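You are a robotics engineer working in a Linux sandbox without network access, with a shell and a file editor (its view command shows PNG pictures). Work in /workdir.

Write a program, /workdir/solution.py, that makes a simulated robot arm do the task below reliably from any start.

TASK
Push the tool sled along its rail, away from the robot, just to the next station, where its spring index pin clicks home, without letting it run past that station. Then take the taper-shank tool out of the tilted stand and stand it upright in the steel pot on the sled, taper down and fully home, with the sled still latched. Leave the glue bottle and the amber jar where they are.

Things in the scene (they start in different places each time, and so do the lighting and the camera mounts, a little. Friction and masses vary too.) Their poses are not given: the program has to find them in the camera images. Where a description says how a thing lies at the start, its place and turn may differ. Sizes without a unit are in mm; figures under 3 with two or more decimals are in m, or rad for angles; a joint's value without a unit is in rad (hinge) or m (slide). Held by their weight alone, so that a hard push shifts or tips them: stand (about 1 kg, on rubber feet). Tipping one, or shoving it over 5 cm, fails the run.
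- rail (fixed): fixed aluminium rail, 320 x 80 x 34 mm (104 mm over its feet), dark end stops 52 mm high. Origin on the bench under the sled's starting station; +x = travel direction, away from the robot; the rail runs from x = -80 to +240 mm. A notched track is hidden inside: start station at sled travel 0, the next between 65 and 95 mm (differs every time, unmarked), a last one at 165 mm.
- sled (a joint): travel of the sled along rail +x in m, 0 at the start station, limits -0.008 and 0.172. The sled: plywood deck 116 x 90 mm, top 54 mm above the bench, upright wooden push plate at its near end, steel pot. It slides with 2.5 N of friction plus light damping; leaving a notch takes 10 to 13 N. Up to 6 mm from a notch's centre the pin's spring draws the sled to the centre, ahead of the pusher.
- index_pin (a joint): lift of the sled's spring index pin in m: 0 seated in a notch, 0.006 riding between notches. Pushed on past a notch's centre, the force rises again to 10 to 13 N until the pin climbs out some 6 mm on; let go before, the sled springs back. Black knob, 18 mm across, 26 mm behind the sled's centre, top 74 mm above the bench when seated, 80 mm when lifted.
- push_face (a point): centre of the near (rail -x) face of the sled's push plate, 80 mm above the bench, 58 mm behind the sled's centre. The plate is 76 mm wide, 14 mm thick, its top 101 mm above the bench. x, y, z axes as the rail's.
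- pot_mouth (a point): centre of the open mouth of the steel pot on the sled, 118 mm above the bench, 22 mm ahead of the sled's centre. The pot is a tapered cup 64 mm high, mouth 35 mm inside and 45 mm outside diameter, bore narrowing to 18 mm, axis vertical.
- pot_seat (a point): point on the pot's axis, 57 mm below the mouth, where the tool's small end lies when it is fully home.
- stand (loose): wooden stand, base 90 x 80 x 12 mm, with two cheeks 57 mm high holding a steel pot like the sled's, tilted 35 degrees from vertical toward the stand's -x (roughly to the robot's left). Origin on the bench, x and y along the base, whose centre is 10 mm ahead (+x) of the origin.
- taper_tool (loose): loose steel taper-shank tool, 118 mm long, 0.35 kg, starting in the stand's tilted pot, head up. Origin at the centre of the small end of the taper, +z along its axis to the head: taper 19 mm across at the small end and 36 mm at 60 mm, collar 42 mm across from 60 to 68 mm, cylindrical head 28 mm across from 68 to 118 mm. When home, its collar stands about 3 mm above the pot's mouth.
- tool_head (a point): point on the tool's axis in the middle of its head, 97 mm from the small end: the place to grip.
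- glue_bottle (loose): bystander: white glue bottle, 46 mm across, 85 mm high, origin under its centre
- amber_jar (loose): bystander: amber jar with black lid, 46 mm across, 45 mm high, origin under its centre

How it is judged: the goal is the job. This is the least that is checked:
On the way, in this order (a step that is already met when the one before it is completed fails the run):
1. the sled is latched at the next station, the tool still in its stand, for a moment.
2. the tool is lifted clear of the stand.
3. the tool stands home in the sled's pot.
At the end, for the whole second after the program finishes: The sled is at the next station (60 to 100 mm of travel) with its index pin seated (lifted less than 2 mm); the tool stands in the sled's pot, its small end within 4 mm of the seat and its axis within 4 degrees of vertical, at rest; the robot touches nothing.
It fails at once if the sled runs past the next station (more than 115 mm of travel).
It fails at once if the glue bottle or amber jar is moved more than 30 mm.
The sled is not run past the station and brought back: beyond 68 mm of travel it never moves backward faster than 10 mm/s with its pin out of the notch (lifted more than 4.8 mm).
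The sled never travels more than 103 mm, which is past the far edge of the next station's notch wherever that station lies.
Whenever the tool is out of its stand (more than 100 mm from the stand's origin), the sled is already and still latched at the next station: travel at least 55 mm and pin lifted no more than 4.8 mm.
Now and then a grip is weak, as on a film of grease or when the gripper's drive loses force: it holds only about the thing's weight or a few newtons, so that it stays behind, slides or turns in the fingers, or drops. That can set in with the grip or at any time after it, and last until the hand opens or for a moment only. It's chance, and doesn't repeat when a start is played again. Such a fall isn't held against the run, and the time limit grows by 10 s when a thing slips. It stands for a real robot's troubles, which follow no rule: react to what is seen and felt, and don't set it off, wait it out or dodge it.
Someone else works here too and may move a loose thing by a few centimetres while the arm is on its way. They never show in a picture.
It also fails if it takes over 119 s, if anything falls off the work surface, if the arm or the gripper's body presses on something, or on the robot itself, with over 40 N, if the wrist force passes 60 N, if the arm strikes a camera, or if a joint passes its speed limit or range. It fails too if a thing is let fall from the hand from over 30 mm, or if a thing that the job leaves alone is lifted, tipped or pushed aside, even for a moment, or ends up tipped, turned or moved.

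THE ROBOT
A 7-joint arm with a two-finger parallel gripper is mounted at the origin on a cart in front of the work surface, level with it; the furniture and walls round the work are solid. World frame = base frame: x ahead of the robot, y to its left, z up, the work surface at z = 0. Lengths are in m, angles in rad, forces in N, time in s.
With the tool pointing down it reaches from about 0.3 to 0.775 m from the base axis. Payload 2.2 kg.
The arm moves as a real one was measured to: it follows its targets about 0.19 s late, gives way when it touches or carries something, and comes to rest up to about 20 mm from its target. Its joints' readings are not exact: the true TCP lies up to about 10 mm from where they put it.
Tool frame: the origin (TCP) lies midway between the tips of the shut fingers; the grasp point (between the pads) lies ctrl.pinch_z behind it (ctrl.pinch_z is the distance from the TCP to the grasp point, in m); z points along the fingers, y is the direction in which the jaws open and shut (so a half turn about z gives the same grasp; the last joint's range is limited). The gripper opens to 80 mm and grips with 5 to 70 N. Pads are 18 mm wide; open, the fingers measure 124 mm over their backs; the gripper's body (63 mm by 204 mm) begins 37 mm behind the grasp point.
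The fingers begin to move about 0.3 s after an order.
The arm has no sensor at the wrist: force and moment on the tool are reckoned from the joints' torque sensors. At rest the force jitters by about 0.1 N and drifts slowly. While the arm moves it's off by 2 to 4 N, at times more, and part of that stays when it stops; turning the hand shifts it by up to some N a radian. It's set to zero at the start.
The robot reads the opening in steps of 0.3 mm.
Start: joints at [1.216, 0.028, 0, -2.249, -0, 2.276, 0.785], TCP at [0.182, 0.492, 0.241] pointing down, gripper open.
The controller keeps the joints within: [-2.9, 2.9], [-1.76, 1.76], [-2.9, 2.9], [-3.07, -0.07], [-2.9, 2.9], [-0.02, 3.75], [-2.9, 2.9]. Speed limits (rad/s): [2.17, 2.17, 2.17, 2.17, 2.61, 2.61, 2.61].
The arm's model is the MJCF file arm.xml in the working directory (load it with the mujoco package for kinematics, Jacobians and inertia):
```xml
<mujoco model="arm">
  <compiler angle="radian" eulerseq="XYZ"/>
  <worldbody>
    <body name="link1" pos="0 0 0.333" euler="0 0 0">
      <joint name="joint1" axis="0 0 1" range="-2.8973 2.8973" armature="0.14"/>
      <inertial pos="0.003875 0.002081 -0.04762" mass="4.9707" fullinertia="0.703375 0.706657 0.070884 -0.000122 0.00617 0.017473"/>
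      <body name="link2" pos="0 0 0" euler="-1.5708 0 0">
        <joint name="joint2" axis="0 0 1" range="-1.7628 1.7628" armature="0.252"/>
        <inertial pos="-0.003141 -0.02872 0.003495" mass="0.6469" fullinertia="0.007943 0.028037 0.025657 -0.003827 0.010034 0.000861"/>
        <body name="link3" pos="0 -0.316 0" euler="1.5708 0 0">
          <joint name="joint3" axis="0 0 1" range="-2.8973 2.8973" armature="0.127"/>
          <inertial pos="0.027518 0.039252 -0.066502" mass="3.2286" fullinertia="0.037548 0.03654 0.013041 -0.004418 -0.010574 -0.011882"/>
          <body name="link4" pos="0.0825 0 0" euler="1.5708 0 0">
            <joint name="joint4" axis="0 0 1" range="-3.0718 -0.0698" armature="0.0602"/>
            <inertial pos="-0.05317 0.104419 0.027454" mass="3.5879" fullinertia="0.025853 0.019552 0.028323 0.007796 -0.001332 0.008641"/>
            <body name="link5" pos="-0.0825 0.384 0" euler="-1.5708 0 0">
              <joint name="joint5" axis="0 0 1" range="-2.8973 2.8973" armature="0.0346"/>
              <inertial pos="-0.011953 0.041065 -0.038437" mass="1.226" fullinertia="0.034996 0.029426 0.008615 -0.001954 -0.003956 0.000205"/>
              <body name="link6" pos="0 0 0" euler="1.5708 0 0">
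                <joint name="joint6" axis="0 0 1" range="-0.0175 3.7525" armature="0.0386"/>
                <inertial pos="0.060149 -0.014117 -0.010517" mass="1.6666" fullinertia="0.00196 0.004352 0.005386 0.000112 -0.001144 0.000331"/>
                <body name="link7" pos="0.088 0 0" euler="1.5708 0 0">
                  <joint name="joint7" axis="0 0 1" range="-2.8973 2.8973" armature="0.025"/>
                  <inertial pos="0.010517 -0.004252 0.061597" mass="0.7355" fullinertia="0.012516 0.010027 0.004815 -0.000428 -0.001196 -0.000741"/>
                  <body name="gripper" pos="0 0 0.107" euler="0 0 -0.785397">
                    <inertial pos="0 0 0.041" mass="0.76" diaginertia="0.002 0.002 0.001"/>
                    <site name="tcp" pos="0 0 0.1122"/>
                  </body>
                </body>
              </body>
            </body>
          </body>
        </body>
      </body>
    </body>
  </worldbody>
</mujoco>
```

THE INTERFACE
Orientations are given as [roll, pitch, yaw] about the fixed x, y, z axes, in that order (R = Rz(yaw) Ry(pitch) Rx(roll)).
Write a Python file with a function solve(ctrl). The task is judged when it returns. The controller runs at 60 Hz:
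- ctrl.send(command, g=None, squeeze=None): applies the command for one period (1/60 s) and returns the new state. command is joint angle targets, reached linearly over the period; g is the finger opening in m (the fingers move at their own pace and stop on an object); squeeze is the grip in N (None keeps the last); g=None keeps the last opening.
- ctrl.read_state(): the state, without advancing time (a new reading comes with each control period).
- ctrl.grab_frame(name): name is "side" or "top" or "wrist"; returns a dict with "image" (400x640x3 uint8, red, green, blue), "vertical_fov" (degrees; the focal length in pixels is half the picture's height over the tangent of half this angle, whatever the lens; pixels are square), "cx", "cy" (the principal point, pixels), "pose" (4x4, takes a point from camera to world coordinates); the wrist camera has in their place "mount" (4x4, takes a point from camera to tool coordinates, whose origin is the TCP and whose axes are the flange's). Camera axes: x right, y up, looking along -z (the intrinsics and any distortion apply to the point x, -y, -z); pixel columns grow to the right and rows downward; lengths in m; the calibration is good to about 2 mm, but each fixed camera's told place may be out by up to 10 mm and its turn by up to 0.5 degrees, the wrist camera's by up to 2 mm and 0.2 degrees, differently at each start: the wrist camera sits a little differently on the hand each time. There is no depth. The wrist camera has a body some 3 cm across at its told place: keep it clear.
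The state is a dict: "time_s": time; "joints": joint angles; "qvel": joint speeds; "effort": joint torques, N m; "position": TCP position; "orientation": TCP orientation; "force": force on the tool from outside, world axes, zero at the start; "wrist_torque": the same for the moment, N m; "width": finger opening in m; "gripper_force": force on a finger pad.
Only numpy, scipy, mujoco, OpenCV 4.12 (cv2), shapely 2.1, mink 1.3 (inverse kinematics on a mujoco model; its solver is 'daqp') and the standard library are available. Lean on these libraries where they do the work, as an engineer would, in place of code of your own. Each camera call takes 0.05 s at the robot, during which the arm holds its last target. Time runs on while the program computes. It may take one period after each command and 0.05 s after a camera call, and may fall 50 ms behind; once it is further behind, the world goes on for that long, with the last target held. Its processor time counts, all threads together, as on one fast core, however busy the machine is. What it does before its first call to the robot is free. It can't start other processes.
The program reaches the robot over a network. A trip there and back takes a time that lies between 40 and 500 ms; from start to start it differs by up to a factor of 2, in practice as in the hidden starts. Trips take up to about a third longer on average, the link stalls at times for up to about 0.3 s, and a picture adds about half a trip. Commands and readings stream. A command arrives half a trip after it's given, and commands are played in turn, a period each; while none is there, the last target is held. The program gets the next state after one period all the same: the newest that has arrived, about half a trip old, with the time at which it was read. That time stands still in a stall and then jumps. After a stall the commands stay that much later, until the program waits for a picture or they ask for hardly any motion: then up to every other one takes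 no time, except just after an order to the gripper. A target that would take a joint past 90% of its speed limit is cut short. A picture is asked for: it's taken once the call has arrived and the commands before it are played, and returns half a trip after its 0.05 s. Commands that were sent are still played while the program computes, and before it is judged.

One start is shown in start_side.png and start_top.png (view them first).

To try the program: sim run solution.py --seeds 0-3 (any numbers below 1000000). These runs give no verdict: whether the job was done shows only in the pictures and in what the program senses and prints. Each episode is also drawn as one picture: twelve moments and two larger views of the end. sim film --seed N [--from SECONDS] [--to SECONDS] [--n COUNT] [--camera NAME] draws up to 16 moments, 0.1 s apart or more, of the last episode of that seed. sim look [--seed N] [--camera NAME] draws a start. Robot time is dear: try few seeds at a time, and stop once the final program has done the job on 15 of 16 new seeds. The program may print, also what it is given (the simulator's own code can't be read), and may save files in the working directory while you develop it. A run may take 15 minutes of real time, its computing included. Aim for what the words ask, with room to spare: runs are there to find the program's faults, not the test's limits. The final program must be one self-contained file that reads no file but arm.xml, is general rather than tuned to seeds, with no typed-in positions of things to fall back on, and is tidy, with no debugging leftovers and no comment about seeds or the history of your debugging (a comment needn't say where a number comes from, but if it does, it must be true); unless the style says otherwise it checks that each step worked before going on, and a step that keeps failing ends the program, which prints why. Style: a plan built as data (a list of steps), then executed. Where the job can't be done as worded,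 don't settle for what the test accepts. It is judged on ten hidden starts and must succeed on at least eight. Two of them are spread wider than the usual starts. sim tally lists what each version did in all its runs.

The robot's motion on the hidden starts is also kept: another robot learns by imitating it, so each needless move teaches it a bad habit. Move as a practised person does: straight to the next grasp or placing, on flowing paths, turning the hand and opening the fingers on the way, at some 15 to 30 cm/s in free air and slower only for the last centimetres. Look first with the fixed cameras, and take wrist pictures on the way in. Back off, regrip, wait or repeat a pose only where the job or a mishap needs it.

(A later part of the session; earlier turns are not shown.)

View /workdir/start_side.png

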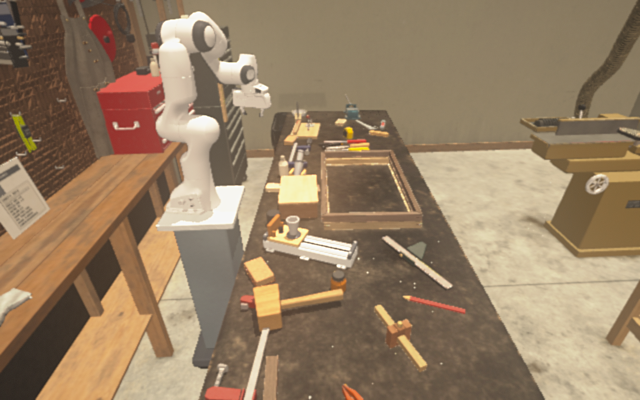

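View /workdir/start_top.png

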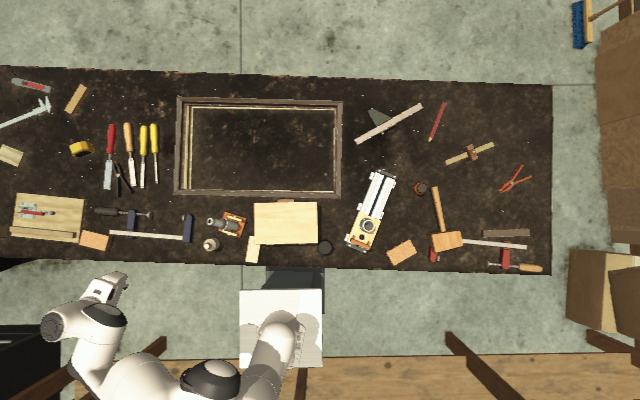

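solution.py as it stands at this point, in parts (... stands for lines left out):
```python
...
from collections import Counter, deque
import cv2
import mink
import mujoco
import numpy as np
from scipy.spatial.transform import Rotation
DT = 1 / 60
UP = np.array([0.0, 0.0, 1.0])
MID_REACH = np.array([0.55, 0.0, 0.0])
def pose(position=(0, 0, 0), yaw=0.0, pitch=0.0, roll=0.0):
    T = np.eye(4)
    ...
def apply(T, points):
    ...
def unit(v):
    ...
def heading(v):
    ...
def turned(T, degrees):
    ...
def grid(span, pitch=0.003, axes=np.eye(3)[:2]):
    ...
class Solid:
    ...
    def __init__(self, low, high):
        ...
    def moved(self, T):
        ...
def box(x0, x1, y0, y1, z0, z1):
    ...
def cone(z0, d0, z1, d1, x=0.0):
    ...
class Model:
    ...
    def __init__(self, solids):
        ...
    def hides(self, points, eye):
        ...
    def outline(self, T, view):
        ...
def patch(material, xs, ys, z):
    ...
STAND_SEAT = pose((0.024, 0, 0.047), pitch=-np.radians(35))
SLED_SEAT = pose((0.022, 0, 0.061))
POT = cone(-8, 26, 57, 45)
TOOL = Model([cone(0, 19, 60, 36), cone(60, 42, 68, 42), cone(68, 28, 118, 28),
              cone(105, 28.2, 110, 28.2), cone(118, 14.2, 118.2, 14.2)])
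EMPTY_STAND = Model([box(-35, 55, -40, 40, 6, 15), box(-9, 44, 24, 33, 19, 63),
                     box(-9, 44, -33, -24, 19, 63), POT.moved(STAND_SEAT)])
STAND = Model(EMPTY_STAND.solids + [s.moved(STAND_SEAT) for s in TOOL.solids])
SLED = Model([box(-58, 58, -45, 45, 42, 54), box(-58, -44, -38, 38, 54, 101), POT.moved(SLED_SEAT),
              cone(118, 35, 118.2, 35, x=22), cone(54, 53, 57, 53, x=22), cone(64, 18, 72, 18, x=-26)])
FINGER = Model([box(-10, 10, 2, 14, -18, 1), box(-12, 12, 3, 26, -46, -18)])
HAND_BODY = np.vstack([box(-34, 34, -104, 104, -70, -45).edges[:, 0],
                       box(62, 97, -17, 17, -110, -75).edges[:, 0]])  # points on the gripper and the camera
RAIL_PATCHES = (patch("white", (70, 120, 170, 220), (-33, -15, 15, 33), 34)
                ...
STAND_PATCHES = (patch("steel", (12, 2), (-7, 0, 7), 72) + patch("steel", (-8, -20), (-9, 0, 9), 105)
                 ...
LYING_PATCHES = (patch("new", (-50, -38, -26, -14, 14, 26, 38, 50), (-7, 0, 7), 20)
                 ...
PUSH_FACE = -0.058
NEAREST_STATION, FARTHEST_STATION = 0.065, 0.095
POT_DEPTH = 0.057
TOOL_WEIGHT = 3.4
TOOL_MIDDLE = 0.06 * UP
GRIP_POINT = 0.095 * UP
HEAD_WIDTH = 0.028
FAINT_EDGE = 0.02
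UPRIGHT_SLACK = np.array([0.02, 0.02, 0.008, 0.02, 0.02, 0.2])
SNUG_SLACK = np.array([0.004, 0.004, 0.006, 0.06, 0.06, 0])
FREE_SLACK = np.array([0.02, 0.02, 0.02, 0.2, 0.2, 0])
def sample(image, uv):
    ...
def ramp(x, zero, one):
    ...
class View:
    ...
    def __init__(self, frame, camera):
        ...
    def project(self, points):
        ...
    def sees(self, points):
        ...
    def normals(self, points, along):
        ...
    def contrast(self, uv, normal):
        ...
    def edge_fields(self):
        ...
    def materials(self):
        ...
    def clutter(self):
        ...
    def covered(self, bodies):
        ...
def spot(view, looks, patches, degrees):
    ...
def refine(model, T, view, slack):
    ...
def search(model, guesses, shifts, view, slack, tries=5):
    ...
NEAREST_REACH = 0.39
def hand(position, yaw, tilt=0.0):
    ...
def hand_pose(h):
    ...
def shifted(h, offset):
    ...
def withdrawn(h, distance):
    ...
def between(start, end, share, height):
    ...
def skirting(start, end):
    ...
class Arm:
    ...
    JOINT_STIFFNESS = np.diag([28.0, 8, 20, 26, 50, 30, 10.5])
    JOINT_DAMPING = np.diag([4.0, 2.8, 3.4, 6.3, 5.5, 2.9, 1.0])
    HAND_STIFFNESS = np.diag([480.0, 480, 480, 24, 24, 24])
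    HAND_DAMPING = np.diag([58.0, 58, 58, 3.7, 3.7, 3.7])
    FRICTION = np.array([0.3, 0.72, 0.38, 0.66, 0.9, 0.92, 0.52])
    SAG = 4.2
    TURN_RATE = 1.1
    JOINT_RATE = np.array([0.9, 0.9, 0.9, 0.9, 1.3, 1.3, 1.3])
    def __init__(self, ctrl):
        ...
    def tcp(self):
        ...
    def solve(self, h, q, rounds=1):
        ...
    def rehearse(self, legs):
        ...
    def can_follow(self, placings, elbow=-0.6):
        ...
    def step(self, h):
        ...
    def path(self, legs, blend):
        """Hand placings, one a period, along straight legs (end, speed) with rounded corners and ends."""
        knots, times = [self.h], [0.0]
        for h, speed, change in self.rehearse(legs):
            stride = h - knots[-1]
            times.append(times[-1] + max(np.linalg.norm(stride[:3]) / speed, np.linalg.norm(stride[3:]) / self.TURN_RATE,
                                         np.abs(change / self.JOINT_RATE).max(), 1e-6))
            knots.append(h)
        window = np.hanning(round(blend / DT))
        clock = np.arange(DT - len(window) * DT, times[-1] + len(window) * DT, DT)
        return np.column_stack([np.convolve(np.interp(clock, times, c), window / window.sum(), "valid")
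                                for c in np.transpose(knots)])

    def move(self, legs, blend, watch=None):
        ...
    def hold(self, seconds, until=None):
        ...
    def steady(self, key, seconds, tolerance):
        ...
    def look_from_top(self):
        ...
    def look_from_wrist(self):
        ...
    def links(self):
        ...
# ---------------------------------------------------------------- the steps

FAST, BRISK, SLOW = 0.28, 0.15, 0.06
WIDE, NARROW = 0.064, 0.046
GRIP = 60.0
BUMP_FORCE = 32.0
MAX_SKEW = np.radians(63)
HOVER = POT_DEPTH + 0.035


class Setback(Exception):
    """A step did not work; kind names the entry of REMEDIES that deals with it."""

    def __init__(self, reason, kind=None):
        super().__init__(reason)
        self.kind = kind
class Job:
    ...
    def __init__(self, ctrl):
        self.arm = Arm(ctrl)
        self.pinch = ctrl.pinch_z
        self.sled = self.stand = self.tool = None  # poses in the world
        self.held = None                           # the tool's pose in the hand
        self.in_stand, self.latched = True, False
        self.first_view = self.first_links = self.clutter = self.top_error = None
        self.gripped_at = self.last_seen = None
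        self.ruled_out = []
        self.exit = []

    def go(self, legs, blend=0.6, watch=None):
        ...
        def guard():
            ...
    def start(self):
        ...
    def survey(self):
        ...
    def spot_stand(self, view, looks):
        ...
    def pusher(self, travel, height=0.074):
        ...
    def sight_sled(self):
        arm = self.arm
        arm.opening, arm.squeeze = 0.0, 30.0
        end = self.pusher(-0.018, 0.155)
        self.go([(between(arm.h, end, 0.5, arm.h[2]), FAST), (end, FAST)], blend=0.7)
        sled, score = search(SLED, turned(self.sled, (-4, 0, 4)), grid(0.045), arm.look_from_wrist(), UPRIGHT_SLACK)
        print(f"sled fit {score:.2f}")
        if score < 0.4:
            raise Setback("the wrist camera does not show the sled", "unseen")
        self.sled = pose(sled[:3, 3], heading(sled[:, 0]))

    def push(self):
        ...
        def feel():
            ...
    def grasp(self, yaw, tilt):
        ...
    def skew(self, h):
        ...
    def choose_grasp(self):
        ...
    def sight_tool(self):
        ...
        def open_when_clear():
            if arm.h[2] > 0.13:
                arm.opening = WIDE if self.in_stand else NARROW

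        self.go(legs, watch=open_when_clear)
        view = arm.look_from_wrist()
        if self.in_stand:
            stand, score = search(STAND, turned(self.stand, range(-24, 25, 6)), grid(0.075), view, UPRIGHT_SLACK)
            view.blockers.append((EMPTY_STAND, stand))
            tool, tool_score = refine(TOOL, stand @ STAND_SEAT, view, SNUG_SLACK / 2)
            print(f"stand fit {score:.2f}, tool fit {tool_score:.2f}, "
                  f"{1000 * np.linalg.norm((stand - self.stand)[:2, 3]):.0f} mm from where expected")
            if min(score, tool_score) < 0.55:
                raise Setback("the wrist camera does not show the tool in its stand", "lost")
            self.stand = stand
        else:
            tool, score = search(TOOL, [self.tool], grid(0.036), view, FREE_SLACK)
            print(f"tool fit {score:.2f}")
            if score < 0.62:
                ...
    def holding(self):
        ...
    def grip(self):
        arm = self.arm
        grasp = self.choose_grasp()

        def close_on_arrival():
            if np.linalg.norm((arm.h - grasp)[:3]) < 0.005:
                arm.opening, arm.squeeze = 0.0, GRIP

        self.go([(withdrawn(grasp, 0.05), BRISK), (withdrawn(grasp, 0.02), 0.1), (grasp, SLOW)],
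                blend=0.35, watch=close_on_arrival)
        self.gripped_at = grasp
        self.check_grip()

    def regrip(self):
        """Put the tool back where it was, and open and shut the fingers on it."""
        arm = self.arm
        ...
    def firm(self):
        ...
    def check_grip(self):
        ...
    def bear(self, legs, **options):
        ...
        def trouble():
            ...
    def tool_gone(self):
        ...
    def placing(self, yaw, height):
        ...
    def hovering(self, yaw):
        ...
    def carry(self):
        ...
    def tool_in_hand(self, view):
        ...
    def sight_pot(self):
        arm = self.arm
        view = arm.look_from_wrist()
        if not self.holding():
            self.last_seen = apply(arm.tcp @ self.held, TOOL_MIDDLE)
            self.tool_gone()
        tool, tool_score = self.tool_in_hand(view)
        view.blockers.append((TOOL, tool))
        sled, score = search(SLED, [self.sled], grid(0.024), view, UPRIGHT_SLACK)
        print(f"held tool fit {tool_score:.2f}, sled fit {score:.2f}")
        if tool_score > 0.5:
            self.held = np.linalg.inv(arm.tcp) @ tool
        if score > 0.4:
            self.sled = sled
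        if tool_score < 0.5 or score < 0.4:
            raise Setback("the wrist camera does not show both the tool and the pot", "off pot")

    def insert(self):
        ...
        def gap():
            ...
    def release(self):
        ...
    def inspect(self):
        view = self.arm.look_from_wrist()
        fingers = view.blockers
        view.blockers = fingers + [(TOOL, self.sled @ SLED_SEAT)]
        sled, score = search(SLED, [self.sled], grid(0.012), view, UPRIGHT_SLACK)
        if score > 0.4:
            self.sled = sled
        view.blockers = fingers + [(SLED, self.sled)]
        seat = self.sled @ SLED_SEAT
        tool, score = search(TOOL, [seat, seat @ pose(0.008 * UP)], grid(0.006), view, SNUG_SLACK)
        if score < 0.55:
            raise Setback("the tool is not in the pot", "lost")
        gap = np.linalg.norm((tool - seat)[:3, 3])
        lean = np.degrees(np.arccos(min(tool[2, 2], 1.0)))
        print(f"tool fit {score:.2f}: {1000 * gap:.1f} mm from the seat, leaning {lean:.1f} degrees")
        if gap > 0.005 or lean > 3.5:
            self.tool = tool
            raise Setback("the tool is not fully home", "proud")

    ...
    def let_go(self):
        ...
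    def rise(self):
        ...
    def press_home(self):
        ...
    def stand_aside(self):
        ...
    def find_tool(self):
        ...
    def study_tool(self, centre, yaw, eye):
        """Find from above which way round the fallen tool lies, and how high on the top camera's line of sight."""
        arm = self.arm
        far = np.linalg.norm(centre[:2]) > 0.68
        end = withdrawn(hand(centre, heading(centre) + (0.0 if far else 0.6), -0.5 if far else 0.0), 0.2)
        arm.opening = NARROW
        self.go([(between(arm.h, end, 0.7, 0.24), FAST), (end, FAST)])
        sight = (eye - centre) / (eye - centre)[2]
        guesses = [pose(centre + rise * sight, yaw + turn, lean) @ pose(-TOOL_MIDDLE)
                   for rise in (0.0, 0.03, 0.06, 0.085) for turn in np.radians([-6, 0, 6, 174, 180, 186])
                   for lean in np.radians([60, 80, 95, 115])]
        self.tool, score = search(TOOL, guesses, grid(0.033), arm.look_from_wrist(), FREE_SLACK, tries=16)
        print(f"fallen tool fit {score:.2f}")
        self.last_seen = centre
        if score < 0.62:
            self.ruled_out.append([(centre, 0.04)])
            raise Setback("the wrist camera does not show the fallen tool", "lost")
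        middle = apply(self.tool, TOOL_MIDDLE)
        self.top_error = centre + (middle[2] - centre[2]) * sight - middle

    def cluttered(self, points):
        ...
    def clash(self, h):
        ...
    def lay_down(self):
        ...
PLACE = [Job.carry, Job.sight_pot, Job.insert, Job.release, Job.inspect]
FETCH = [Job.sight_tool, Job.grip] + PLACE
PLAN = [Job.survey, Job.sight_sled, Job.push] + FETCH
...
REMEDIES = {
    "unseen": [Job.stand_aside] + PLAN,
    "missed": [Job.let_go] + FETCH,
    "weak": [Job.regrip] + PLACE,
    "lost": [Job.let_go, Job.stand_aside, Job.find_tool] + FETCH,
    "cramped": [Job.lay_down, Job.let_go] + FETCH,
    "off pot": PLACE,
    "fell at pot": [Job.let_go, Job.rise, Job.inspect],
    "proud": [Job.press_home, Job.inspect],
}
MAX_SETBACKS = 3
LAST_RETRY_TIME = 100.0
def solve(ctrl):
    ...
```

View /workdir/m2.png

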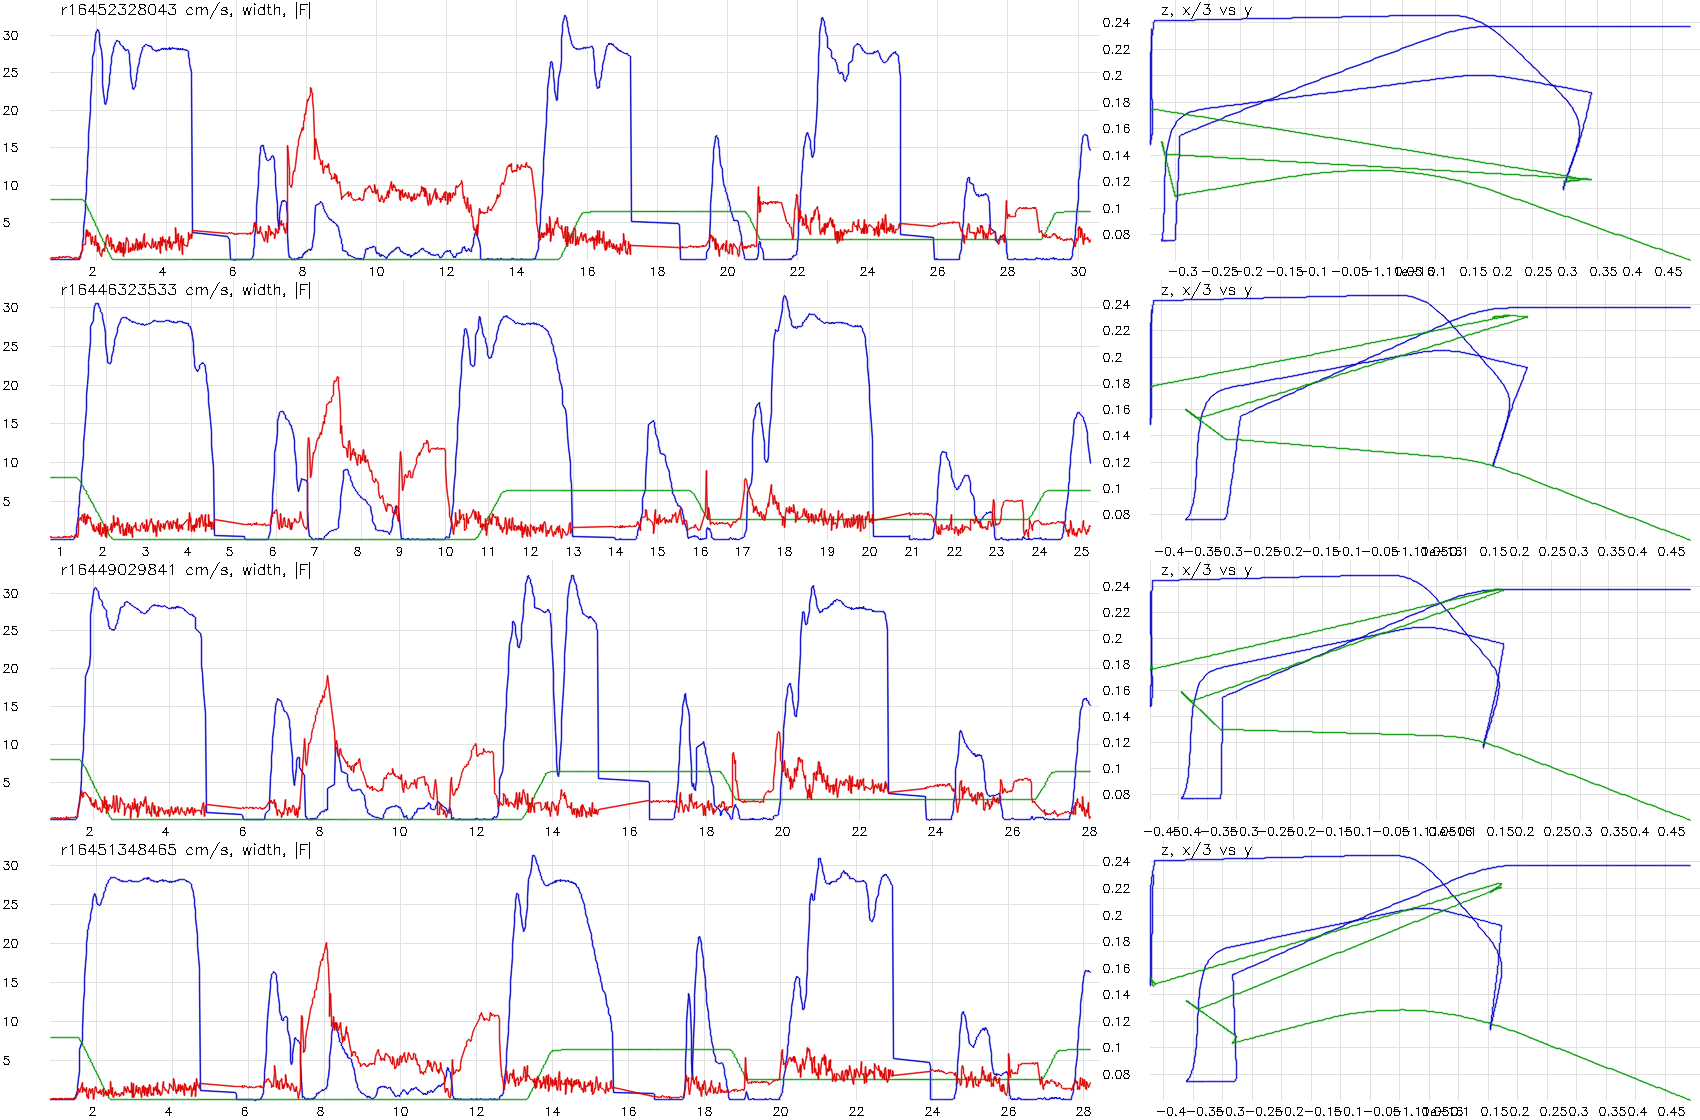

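```bash
cd /workdir; python - <<'E'
s=open('solution.py').read()
s=s.replace('''            times.append(times[-1] + max(np.linalg.norm(stride[:3]) / speed, np.linalg.norm(stride[3:]) / self.TURN_RATE,
                                         np.abs(change / self.JOINT_RATE).max(), 1e-6))
''','''            seconds = max(np.linalg.norm(stride[:3]) / speed, np.linalg.norm(stride[3:]) / self.TURN_RATE,
                          np.abs(change / self.JOINT_RATE).max(), 1e-6)
            times.append(times[-1] + seconds)
''')
old='''        self.go([(withdrawn(grasp, 0.05), BRISK), (withdrawn(grasp, 0.02), 0.1), (grasp, SLOW)],
                blend=0.35, watch=close_on_arrival)
'''
assert old in s
s=s.replace(old,'''        legs = [(withdrawn(grasp, 0.05), BRISK), (withdrawn(grasp, 0.02), 0.1), (grasp, SLOW)]
        if abs(grasp[3] - arm.h[3]) > 1.0:  # the close look calls for the other side: turn well above the tool
            legs = [(shifted(arm.h, 0.05 * UP), BRISK), (withdrawn(grasp, 0.13), BRISK)] + legs
        self.go(legs, blend=0.35, watch=close_on_arrival)
''')
s=s.replace('''        if score < 0.55:
            raise Setback("the tool is not in the pot"''','''        if score < TOOL_MATCH:
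            raise Setback("the tool is not in the pot"''').replace("score < 0.62","score < TOOL_MATCH").replace("min(score, tool_score) < 0.55","min(score, tool_score) < STAND_MATCH").replace("score < 0.4:","score < SLED_MATCH:").replace("score > 0.4:","score > SLED_MATCH:").replace("tool_score > 0.5:","tool_score > HELD_MATCH:").replace("tool_score < 0.5 or","tool_score < HELD_MATCH or")
s=s.replace("HOVER = POT_DEPTH + 0.035\n","HOVER = POT_DEPTH + 0.035\nSLED_MATCH, STAND_MATCH, HELD_MATCH, TOOL_MATCH = 0.4, 0.55, 0.5, 0.62  # least scores of a believable fit\n")
s=s.replace('''        self.first_view = self.first_links = self.clutter = self.top_error = None
        self.gripped_at = self.last_seen = None
        self.ruled_out = []
        self.exit = []
''','''        self.first_view = self.first_links = None  # the first top picture, and the arm in it
        self.clutter = self.top_error = None       # obstacles in the top picture, and its offset from the wrist's
        self.gripped_at = self.last_seen = None    # the last grasp, and the tool's last known place
        self.ruled_out = []                        # places that only looked like the fallen tool
        self.exit = []                             # legs with which the next move must begin
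''')
open('solution.py','w').write(s)
E
awk 'length>120{print FNR": "length}' solution.py; sed -n '/def sight_tool/,/def regrip/p' solution.py; md5sum solution.py; sim run solution.py --seeds 5000-5007
```

```text
    def sight_tool(self):
        arm = self.arm
        if self.in_stand:
            self.tool = self.stand @ STAND_SEAT
        self.last_seen = apply(self.tool, TOOL_MIDDLE)
        start, end = self.start(), withdrawn(self.choose_grasp(), 0.085)
        legs = [(end, FAST)]
        if np.linalg.norm((end - start)[:2]) > 0.1:
            legs.insert(0, (between(start, end, 0.75, max(end[2] + 0.015, 0.2)), FAST))

        def open_when_clear():
            if arm.h[2] > 0.13:
                arm.opening = WIDE if self.in_stand else NARROW

        self.go(legs, watch=open_when_clear)
        view = arm.look_from_wrist()
        if self.in_stand:
            stand, score = search(STAND, turned(self.stand, range(-24, 25, 6)), grid(0.075), view, UPRIGHT_SLACK)
            view.blockers.append((EMPTY_STAND, stand))
            tool, tool_score = refine(TOOL, stand @ STAND_SEAT, view, SNUG_SLACK / 2)
            print(f"stand fit {score:.2f}, tool fit {tool_score:.2f}, "
                  f"{1000 * np.linalg.norm((stand - self.stand)[:2, 3]):.0f} mm from where expected")
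            if min(score, tool_score) < STAND_MATCH:
                raise Setback("the wrist camera does not show the tool in its stand", "lost")
            self.stand = stand
        else:
            tool, score = search(TOOL, [self.tool], grid(0.036), view, FREE_SLACK)
            print(f"tool fit {score:.2f}")
            if score < TOOL_MATCH:
                raise Setback("the tool is no longer where it was seen", "lost")
        self.tool = tool

    def holding(self):
        return abs(self.arm.state["width"] - HEAD_WIDTH) < 0.004

    def grip(self):
        arm = self.arm
        grasp = self.choose_grasp()

        def close_on_arrival():
            if np.linalg.norm((arm.h - grasp)[:3]) < 0.005:
                arm.opening, arm.squeeze = 0.0, GRIP

        legs = [(withdrawn(grasp, 0.05), BRISK), (withdrawn(grasp, 0.02), 0.1), (grasp, SLOW)]
        if abs(grasp[3] - arm.h[3]) > 1.0:  # the close look calls for the other side: turn well above the tool
            legs = [(shifted(arm.h, 0.05 * UP), BRISK), (withdrawn(grasp, 0.13), BRISK)] + legs
        self.go(legs, blend=0.35, watch=close_on_arrival)
        self.gripped_at = grasp
        self.check_grip()

    def regrip(self):
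6b8cb08f8cd225724ee25875940809f0  solution.py
seed 5000: ran (28.75 s, 0.72 s of it while the program computed)
  peaks (forces smoothed over 0.04 s; joint_speed as a share of its limit): {'wrist_N': 18.68, 'joint_speed': 0.58}
  printed:
    top view: rail 0.95, stand 0.88
    sled fit 0.70
    latched at 71 mm
    stand fit 0.81, tool fit 0.71, 10 mm from where expected
    held tool fit 0.91, sled fit 0.91
    tool set down 4 mm above the seat
    tool fit 0.84: 0.5 mm from the seat, leaning 1.2 degrees
    done: the sled is latched and the tool is home
seed 5001: ran (31.73 s, 0.8 s of it while the program computed)
  peaks (forces smoothed over 0.04 s; joint_speed as a share of its limit): {'wrist_N': 18.7, 'joint_speed': 0.57}
  printed:
    top view: rail 0.89, stand 0.92
    sled fit 0.70
    latched at 89 mm
    stand fit 0.86, tool fit 0.73, 12 mm from where expected
    held tool fit 0.93, sled fit 0.87
    tool set down 5 mm above the seat
    tool fit 0.90: 1.1 mm from the seat, leaning 1.3 degrees
    done: the sled is latched and the tool is home
seed 5002: ran (27.95 s, 0.74 s of it while the program computed)
  peaks (forces smoothed over 0.04 s; joint_speed as a share of its limit): {'wrist_N': 18.48, 'joint_speed': 0.37}
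  printed:
    top view: rail 0.75, stand 0.89
    sled fit 0.74
    latched at 75 mm
    stand fit 0.91, tool fit 0.93, 14 mm from where expected
    held tool fit 0.89, sled fit 0.86
    tool set down 5 mm above the seat
    tool fit 0.95: 0.8 mm from the seat, leaning 1.3 degrees
    done: the sled is latched and the tool is home
seed 5003: ran (30.9 s, 0.8 s of it while the program computed)
  peaks (forces smoothed over 0.04 s; joint_speed as a share of its limit): {'wrist_N': 18.91, 'joint_speed': 0.52}
  printed:
    top view: rail 0.94, stand 0.87
    sled fit 0.75
    latched at 80 mm
    stand fit 0.91, tool fit 0.92, 9 mm from where expected
    held tool fit 0.95, sled fit 0.86
    tool set down 4 mm above the seat
    tool fit 0.93: 0.8 mm from the seat, leaning 1.4 degrees
    done: the sled is latched and the tool is home
seed 5004: ran (28.46 s, 0.72 s of it while the program computed)
  peaks (forces smoothed over 0.04 s; joint_speed as a share of its limit): {'wrist_N': 18.46, 'joint_speed': 0.35}
  printed:
    top view: rail 0.90, stand 0.87
    sled fit 0.67
    latched at 69 mm
    stand fit 0.94, tool fit 0.96, 21 mm from where expected
    held tool fit 0.91, sled fit 0.87
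    tool set down 9 mm above the seat
    tool fit 0.97: 2.9 mm from the seat, leaning 1.1 degrees
    done: the sled is latched and the tool is home
seed 5005: ran (30.74 s, 0.72 s of it while the program computed)
  peaks (forces smoothed over 0.04 s; joint_speed as a share of its limit): {'wrist_N': 18.78, 'joint_speed': 0.54}
  printed:
    top view: rail 0.90, stand 0.87
    sled fit 0.71
    latched at 91 mm
    stand fit 0.83, tool fit 0.71, 16 mm from where expected
    held tool fit 0.93, sled fit 0.90
    tool set down 4 mm above the seat
    tool fit 0.95: 0.7 mm from the seat, leaning 1.1 degrees
    done: the sled is latched and the tool is home
seed 5006: ran (28.92 s, 0.76 s of it while the program computed)
  peaks (forces smoothed over 0.04 s; joint_speed as a share of its limit): {'wrist_N': 18.35, 'joint_speed': 0.34}
  printed:
    top view: rail 0.84, stand 0.85
    sled fit 0.66
    latched at 82 mm
    stand fit 0.91, tool fit 0.93, 19 mm from where expected
    held tool fit 0.91, sled fit 0.87
    tool set down 5 mm above the seat
    tool fit 0.97: 2.7 mm from the seat, leaning 1.4 degrees
    done: the sled is latched and the tool is home
seed 5007: ran (29.41 s, 0.76 s of it while the program computed)
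  peaks (forces smoothed over 0.04 s; joint_speed as a share of its limit): {'wrist_N': 18.53, 'joint_speed': 0.53}
  printed:
    top view: rail 0.88, stand 0.83
    sled fit 0.65
    latched at 67 mm
    stand fit 0.83, tool fit 0.73, 11 mm from where expected
    held tool fit 0.91, sled fit 0.87
    tool set down 3 mm above the seat
    tool fit 0.87: 1.6 mm from the seat, leaning 1.1 degrees
    done: the sled is latched and the tool is home
seed 5000 drawn, picture: /workdir/pics/film_43_5000.png
seed 5001 drawn, picture: /workdir/pics/film_43_5001.png
seed 5002 drawn, picture: /workdir/pics/film_43_5002.png
seed 5003 drawn, picture: /workdir/pics/film_43_5003.png
seed 5004 drawn, picture: /workdir/pics/film_43_5004.png
seed 5005 drawn, picture: /workdir/pics/film_43_5005.png
seed 5006 drawn, picture: /workdir/pics/film_43_5006.png
seed 5007 drawn, picture: /workdir/pics/film_43_5007.png
8 run
```

```bash
cd /workdir; sim run solution.py --seeds 5008-5015; python - <<'E'
import cv2,glob,numpy as np
fs=[sorted(glob.glob(f'pics/film_*_{s}.png'))[-1] for s in range(5000,5016)]
w=[];t=[]
for s,f in enumerate(fs):
    im=cv2.imread(f)[675:];im=(255*(im/255)**.7).astype(np.uint8)
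    w.append(cv2.putText(im[60:420,60:540].copy(),str(5000+s),(5,20),0,.7,(0,255,0),2));t.append(cv2.resize(im[100:340,740:1060],None,fx=1.5,fy=1.5))
for n,L in(('m.png',w),('m2.png',t)): cv2.imwrite(n,np.vstack([np.hstack(L[i:i+4]) for i in range(0,16,4)]))
E
```

View /workdir/m.png

View /workdir/m2.png

```text
seed 5008: ran (28.1 s, 0.76 s of it while the program computed)
  peaks (forces smoothed over 0.04 s; joint_speed as a share of its limit): {'wrist_N': 18.32, 'joint_speed': 0.35}
  printed:
    top view: rail 0.90, stand 0.90
    sled fit 0.76
    latched at 66 mm
    stand fit 0.91, tool fit 0.95, 19 mm from where expected
    held tool fit 0.91, sled fit 0.87
    tool set down 5 mm above the seat
    tool fit 0.93: 3.0 mm from the seat, leaning 1.4 degrees
    done: the sled is latched and the tool is home
seed 5009: ran (29.55 s, 0.79 s of it while the program computed)
  peaks (forces smoothed over 0.04 s; joint_speed as a share of its limit): {'wrist_N': 18.38, 'joint_speed': 0.55}
  printed:
    top view: rail 0.83, stand 0.92
    sled fit 0.73
    latched at 76 mm
    stand fit 0.91, tool fit 0.81, 5 mm from where expected
    held tool fit 0.93, sled fit 0.91
    tool set down 5 mm above the seat
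    tool fit 0.84: 0.5 mm from the seat, leaning 1.3 degrees
    done: the sled is latched and the tool is home
seed 5010: ran (31.52 s, 0.78 s of it while the program computed)
  peaks (forces smoothed over 0.04 s; joint_speed as a share of its limit): {'wrist_N': 18.49, 'joint_speed': 0.34}
  printed:
    top view: rail 0.74, stand 0.85
    sled fit 0.72
    latched at 94 mm
    stand fit 0.93, tool fit 0.96, 9 mm from where expected
    held tool fit 0.94, sled fit 0.78
    tool set down 5 mm above the seat
    tool fit 0.93: 2.5 mm from the seat, leaning 1.5 degrees
    done: the sled is latched and the tool is home
seed 5011: ran (32.55 s, 0.78 s of it while the program computed)
  peaks (forces smoothed over 0.04 s; joint_speed as a share of its limit): {'wrist_N': 18.88, 'joint_speed': 0.55}
  printed:
    top view: rail 0.92, stand 0.88
    sled fit 0.68
    latched at 95 mm
    stand fit 0.90, tool fit 0.88, 12 mm from where expected
    held tool fit 0.92, sled fit 0.87
    tool set down 6 mm above the seat
    tool fit 0.85: 0.7 mm from the seat, leaning 1.2 degrees
    done: the sled is latched and the tool is home
seed 5012: ran (29.52 s, 0.78 s of it while the program computed)
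  peaks (forces smoothed over 0.04 s; joint_speed as a share of its limit): {'wrist_N': 18.68, 'joint_speed': 0.33}
  printed:
    top view: rail 0.87, stand 0.85
    sled fit 0.67
    latched at 80 mm
    stand fit 0.92, tool fit 0.95, 16 mm from where expected
    held tool fit 0.95, sled fit 0.89
    tool set down 4 mm above the seat
    tool fit 0.94: 0.8 mm from the seat, leaning 1.3 degrees
    done: the sled is latched and the tool is home
seed 5013: ran (35.83 s, 0.83 s of it while the program computed)
  peaks (forces smoothed over 0.04 s; joint_speed as a share of its limit): {'wrist_N': 18.49, 'joint_speed': 0.34}
  printed:
    top view: rail 0.92, stand 0.86
    sled fit 0.75
    latched at 80 mm
    stand fit 0.88, tool fit 0.88, 10 mm from where expected
    held tool fit 0.93, sled fit 0.79
    tool set down 6 mm above the seat
    tool fit 0.90: 5.9 mm from the seat, leaning 1.7 degrees
    inspect: the tool is not fully home
    tool fit 0.92: 0.3 mm from the seat, leaning 1.0 degrees
    done: the sled is latched and the tool is home
seed 5014: ran (31.73 s, 0.82 s of it while the program computed)
  peaks (forces smoothed over 0.04 s; joint_speed as a share of its limit): {'wrist_N': 18.53, 'joint_speed': 0.34}
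  printed:
    top view: rail 0.91, stand 0.81
    sled fit 0.65
    latched at 87 mm
    stand fit 0.86, tool fit 0.91, 14 mm from where expected
    held tool fit 0.86, sled fit 0.87
    tool set down 6 mm above the seat
    tool fit 0.92: 0.9 mm from the seat, leaning 1.2 degrees
    done: the sled is latched and the tool is home
seed 5015: ran (28.65 s, 0.81 s of it while the program computed)
  peaks (forces smoothed over 0.04 s; joint_speed as a share of its limit): {'wrist_N': 18.31, 'joint_speed': 0.38}
  printed:
    top view: rail 0.95, stand 0.89
    sled fit 0.66
    latched at 77 mm
    stand fit 0.92, tool fit 0.92, 9 mm from where expected
    held tool fit 0.92, sled fit 0.86
    tool set down 6 mm above the seat
    tool fit 0.93: 1.2 mm from the seat, leaning 1.5 degrees
    done: the sled is latched and the tool is home
seed 5008 drawn, picture: /workdir/pics/film_51_5008.png
seed 5009 drawn, picture: /workdir/pics/film_51_5009.png
seed 5010 drawn, picture: /workdir/pics/film_51_5010.png
seed 5011 drawn, picture: /workdir/pics/film_51_5011.png
seed 5012 drawn, picture: /workdir/pics/film_51_5012.png
seed 5013 drawn, picture: /workdir/pics/film_51_5013.png
seed 5014 drawn, picture: /workdir/pics/film_51_5014.png
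seed 5015 drawn, picture: /workdir/pics/film_51_5015.png
8 run
```

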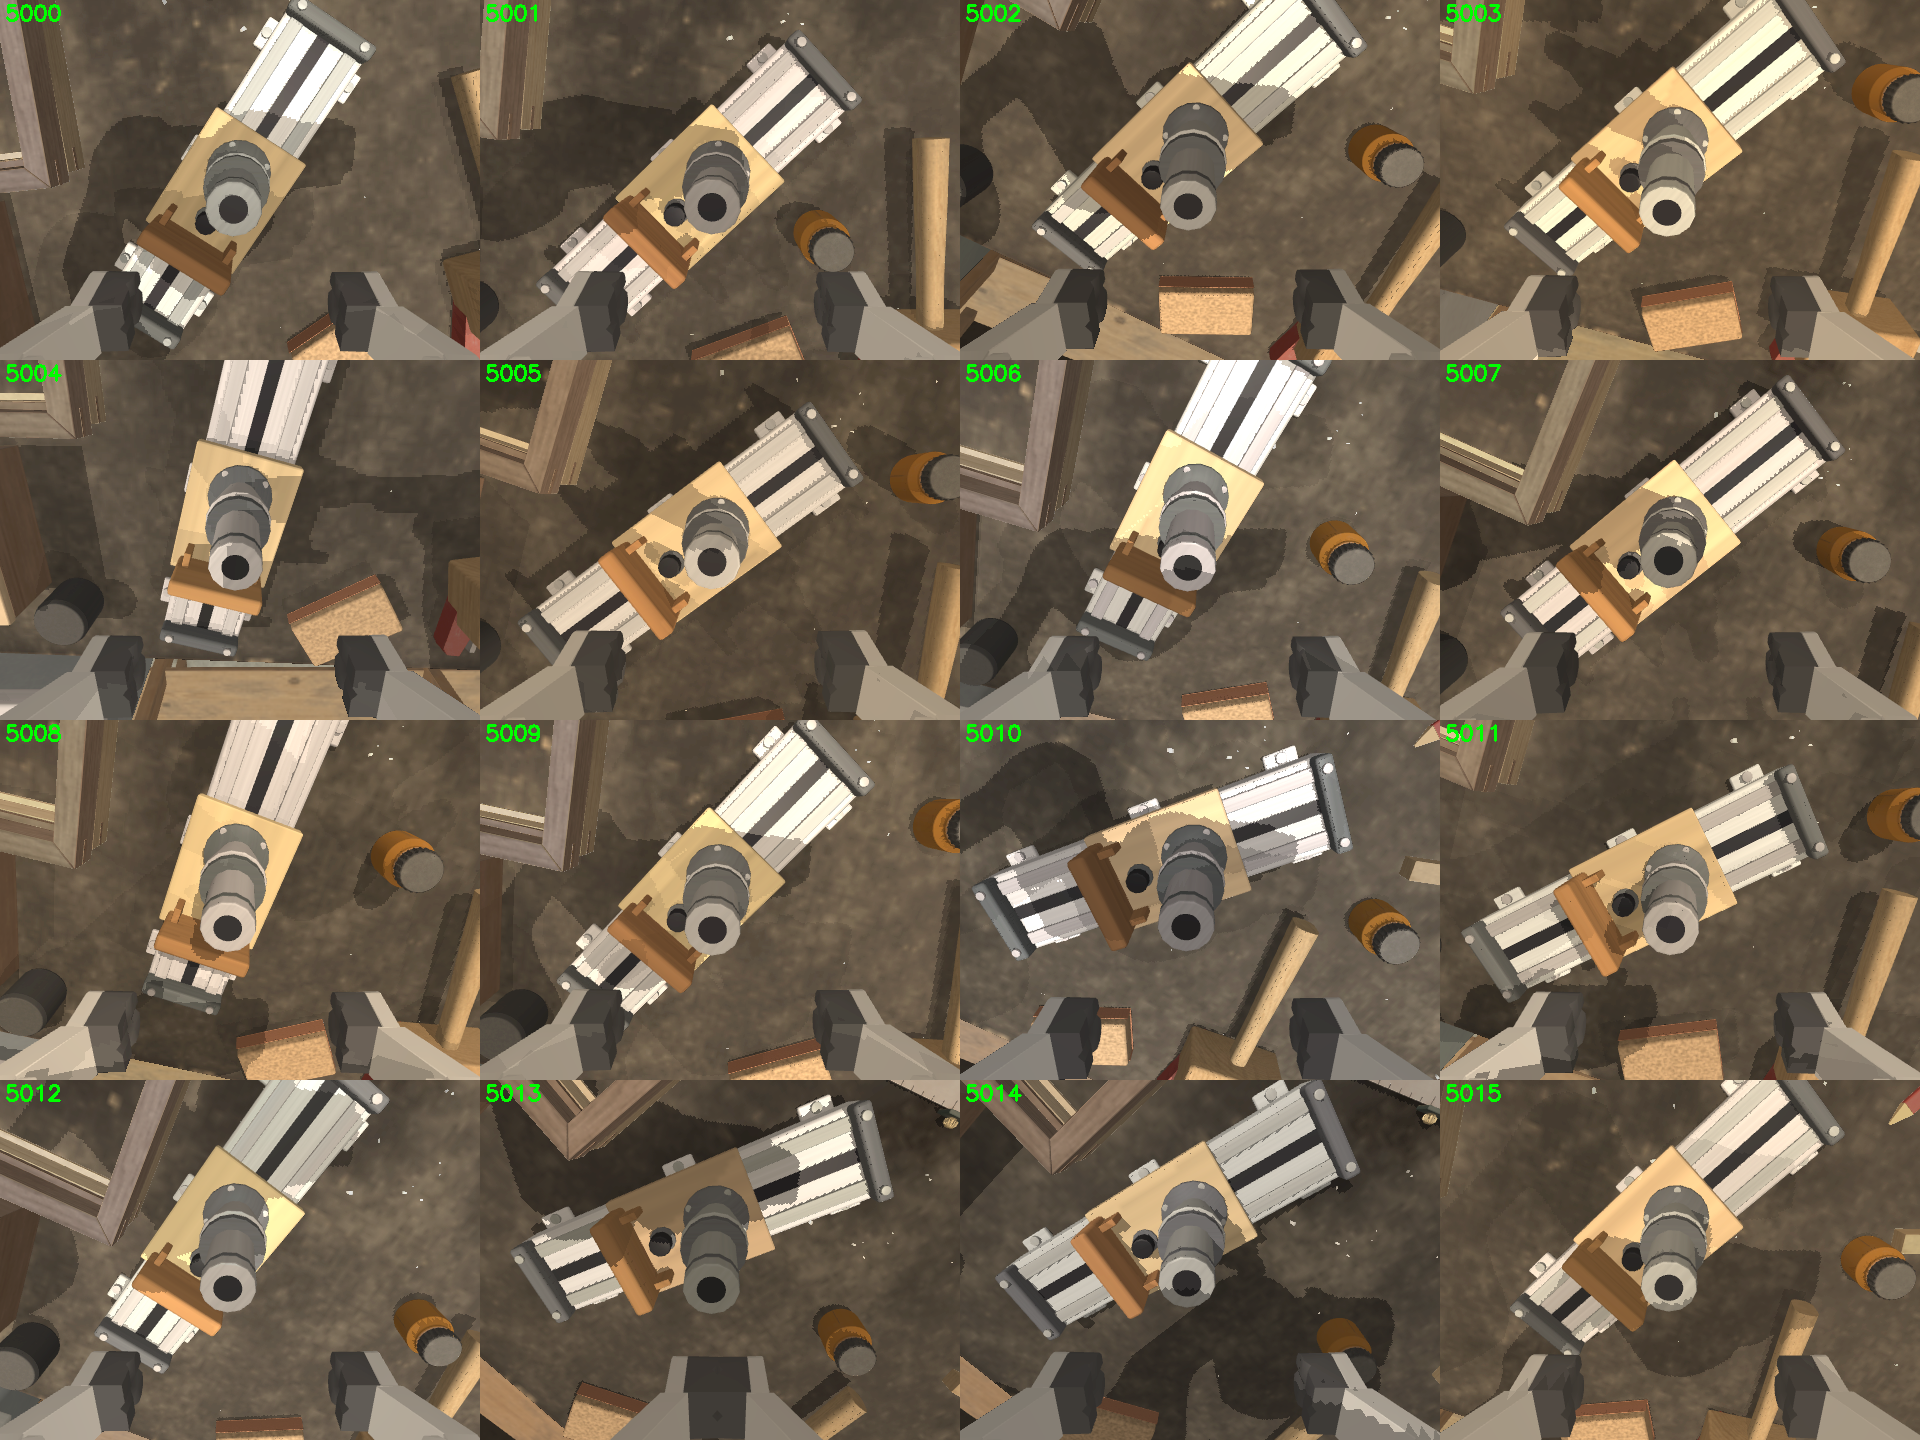

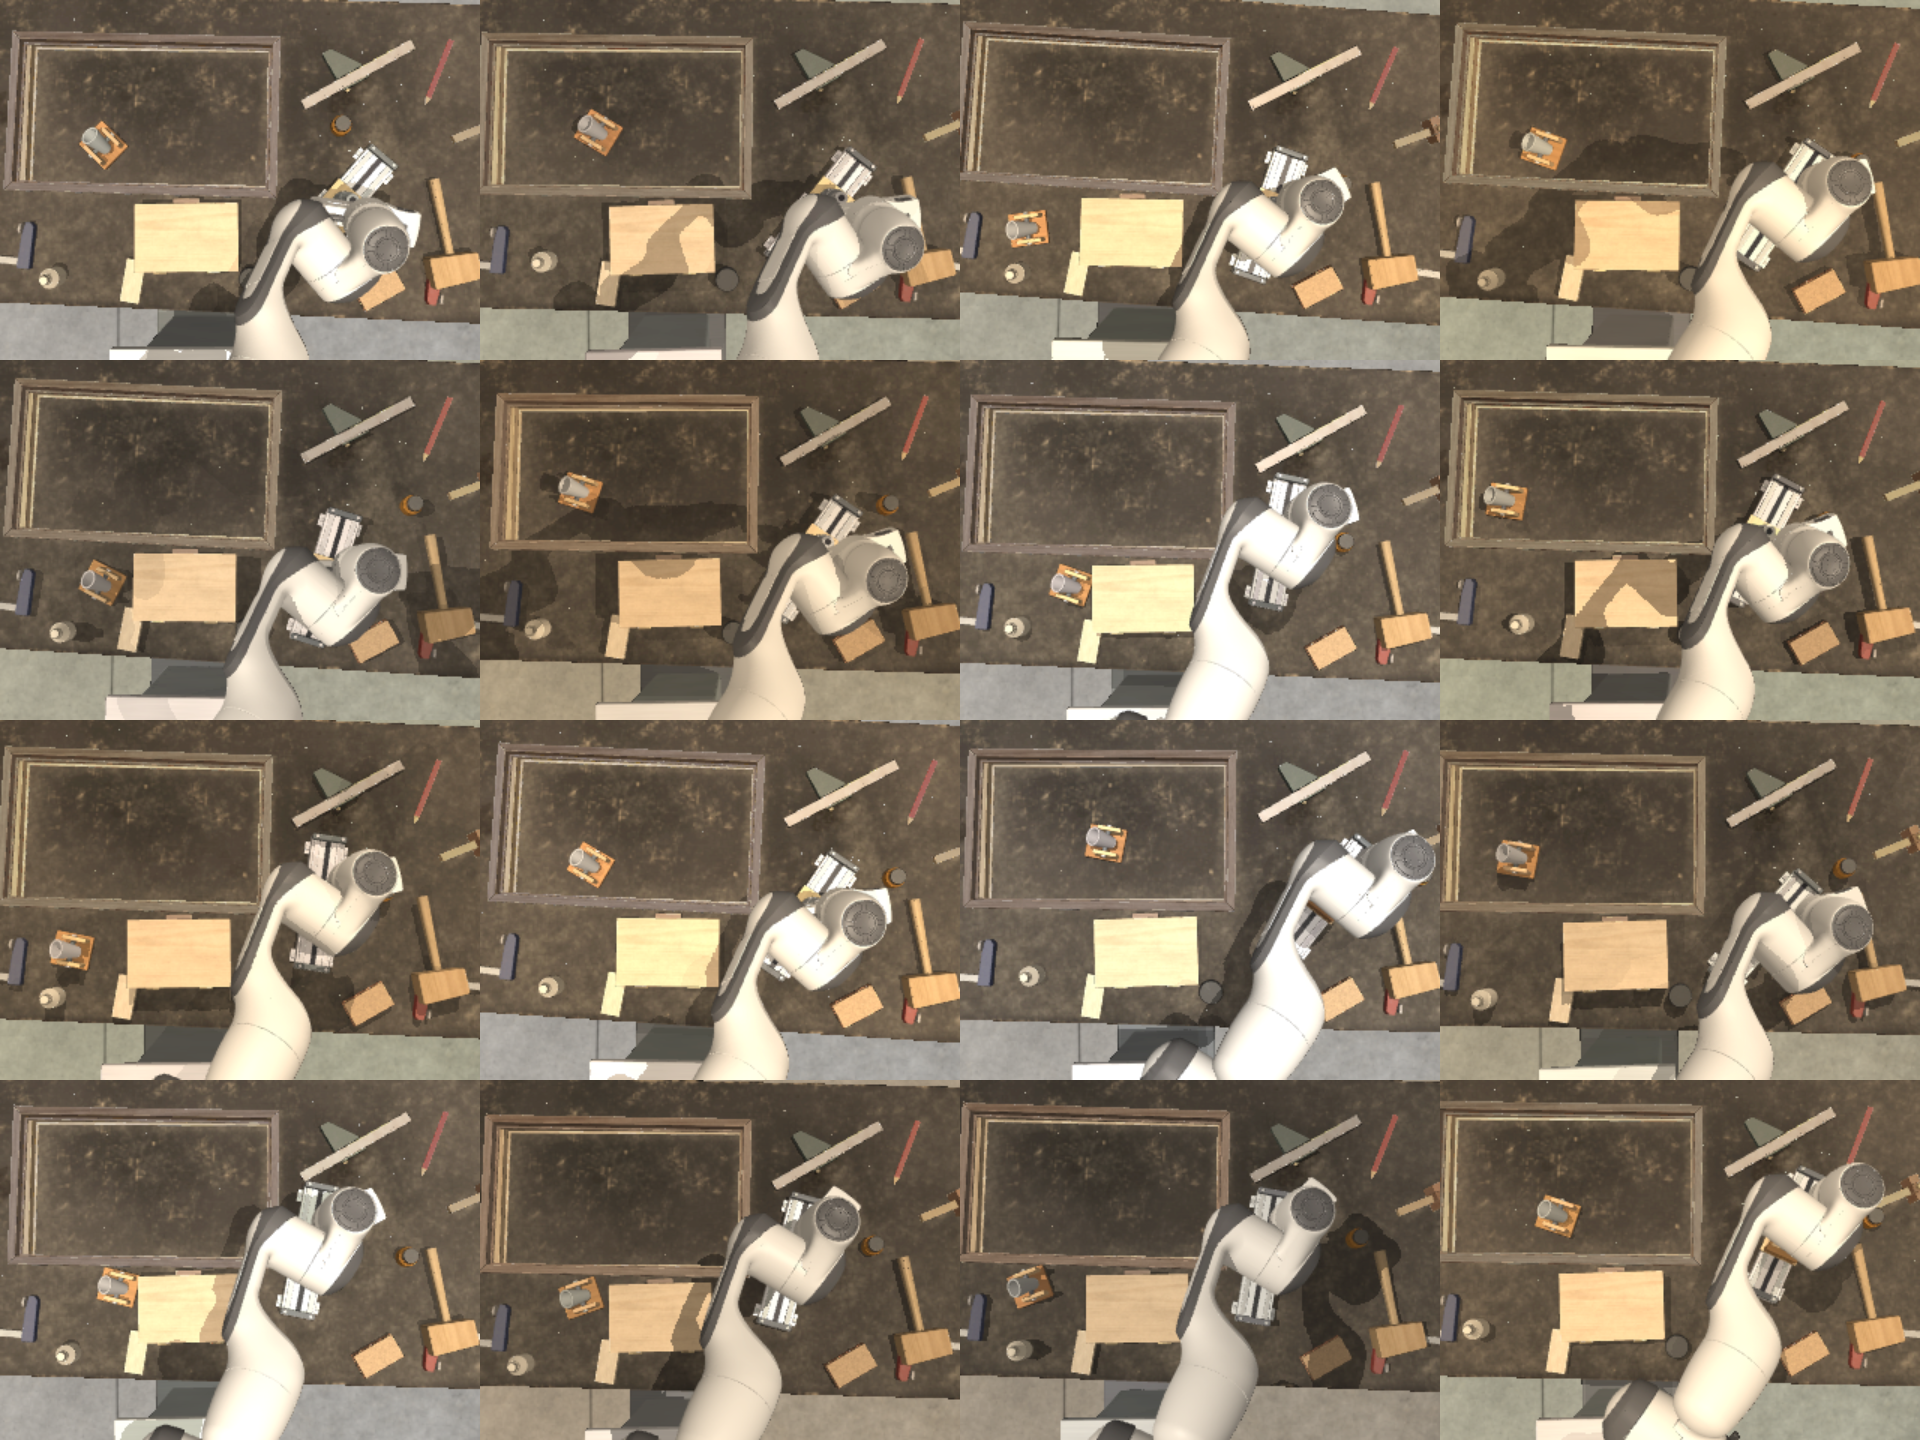

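```bash
cd /workdir; mkdir -p dev; for f in *.py *.sh *.npy m*.png out.txt old data; do [ "$f" != solution.py ] && mv "$f" dev/; done; rm -rf __pycache__; ls; md5sum solution.py; grep -n -i "seed\|debug\|open(" solution.py; sim tally | tail -20
```

```text
arm.xml
dev
pics
solution.py
start_side.png
start_top.png
6b8cb08f8cd225724ee25875940809f0  solution.py
version 1, cap.py: 4 runs, on seeds 0-3; peak wrist force 0 N, highest fall 0 mm, largest shift of a thing to be left alone 0 mm
version 2, ex.py: 1 runs, on seeds 3; peak wrist force 16 N, highest fall 0 mm, largest shift of a thing to be left alone 0 mm
version 3, t.py: 2 runs, on seeds 0-1; peak wrist force 18 N, highest fall 0 mm, largest shift of a thing to be left alone 0 mm
version 4, t.py: 4 runs, on seeds 2-5; peak wrist force 19 N, highest fall 0 mm, largest shift of a thing to be left alone 0 mm
version 5, t.py: 4 runs, on seeds 6-9; peak wrist force 19 N, highest fall 0 mm, largest shift of a thing to be left alone 0 mm
version 6, t.py: 4 runs, on seeds 10-13; peak wrist force 19 N, highest fall 109 mm, largest shift of a thing to be left alone 0 mm
version 7, t.py: 4 runs, on seeds 12,14-16; peak wrist force 19 N, highest fall 989 mm, largest shift of a thing to be left alone 0 mm
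version 8, t.py: 4 runs, on seeds 14-15,17-18; peak wrist force 48 N, highest fall 125 mm, largest shift of a thing to be left alone 0 mm
version 9, t.py: 4 runs, on seeds 17-20; peak wrist force 19 N, highest fall 58 mm, largest shift of a thing to be left alone 0 mm
version 10, t.py: 4 runs, on seeds 27-28,39-40; peak wrist force 19 N, highest fall 0 mm, largest shift of a thing to be left alone 0 mm
version 11, solution.py as it stands: 16 runs, on seeds 5000-5015; peak wrist force 19 N, highest fall 0 mm, largest shift of a thing to be left alone 0 mm
```

```bash
cd /workdir && md5sum solution.py && ls && sim tally | tail -25
```

```text
6b8cb08f8cd225724ee25875940809f0  solution.py
arm.xml
dev
pics
solution.py
start_side.png
start_top.png
version 1, cap.py: 4 runs, on seeds 0-3; peak wrist force 0 N, highest fall 0 mm, largest shift of a thing to be left alone 0 mm
version 2, ex.py: 1 runs, on seeds 3; peak wrist force 16 N, highest fall 0 mm, largest shift of a thing to be left alone 0 mm
version 3, t.py: 2 runs, on seeds 0-1; peak wrist force 18 N, highest fall 0 mm, largest shift of a thing to be left alone 0 mm
version 4, t.py: 4 runs, on seeds 2-5; peak wrist force 19 N, highest fall 0 mm, largest shift of a thing to be left alone 0 mm
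version 5, t.py: 4 runs, on seeds 6-9; peak wrist force 19 N, highest fall 0 mm, largest shift of a thing to be left alone 0 mm
version 6, t.py: 4 runs, on seeds 10-13; peak wrist force 19 N, highest fall 109 mm, largest shift of a thing to be left alone 0 mm
version 7, t.py: 4 runs, on seeds 12,14-16; peak wrist force 19 N, highest fall 989 mm, largest shift of a thing to be left alone 0 mm
version 8, t.py: 4 runs, on seeds 14-15,17-18; peak wrist force 48 N, highest fall 125 mm, largest shift of a thing to be left alone 0 mm
version 9, t.py: 4 runs, on seeds 17-20; peak wrist force 19 N, highest fall 58 mm, largest shift of a thing to be left alone 0 mm
version 10, t.py: 4 runs, on seeds 27-28,39-40; peak wrist force 19 N, highest fall 0 mm, largest shift of a thing to be left alone 0 mm
version 11, solution.py as it stands: 16 runs, on seeds 5000-5015; peak wrist force 19 N, highest fall 0 mm, largest shift of a thing to be left alone 0 mm
```

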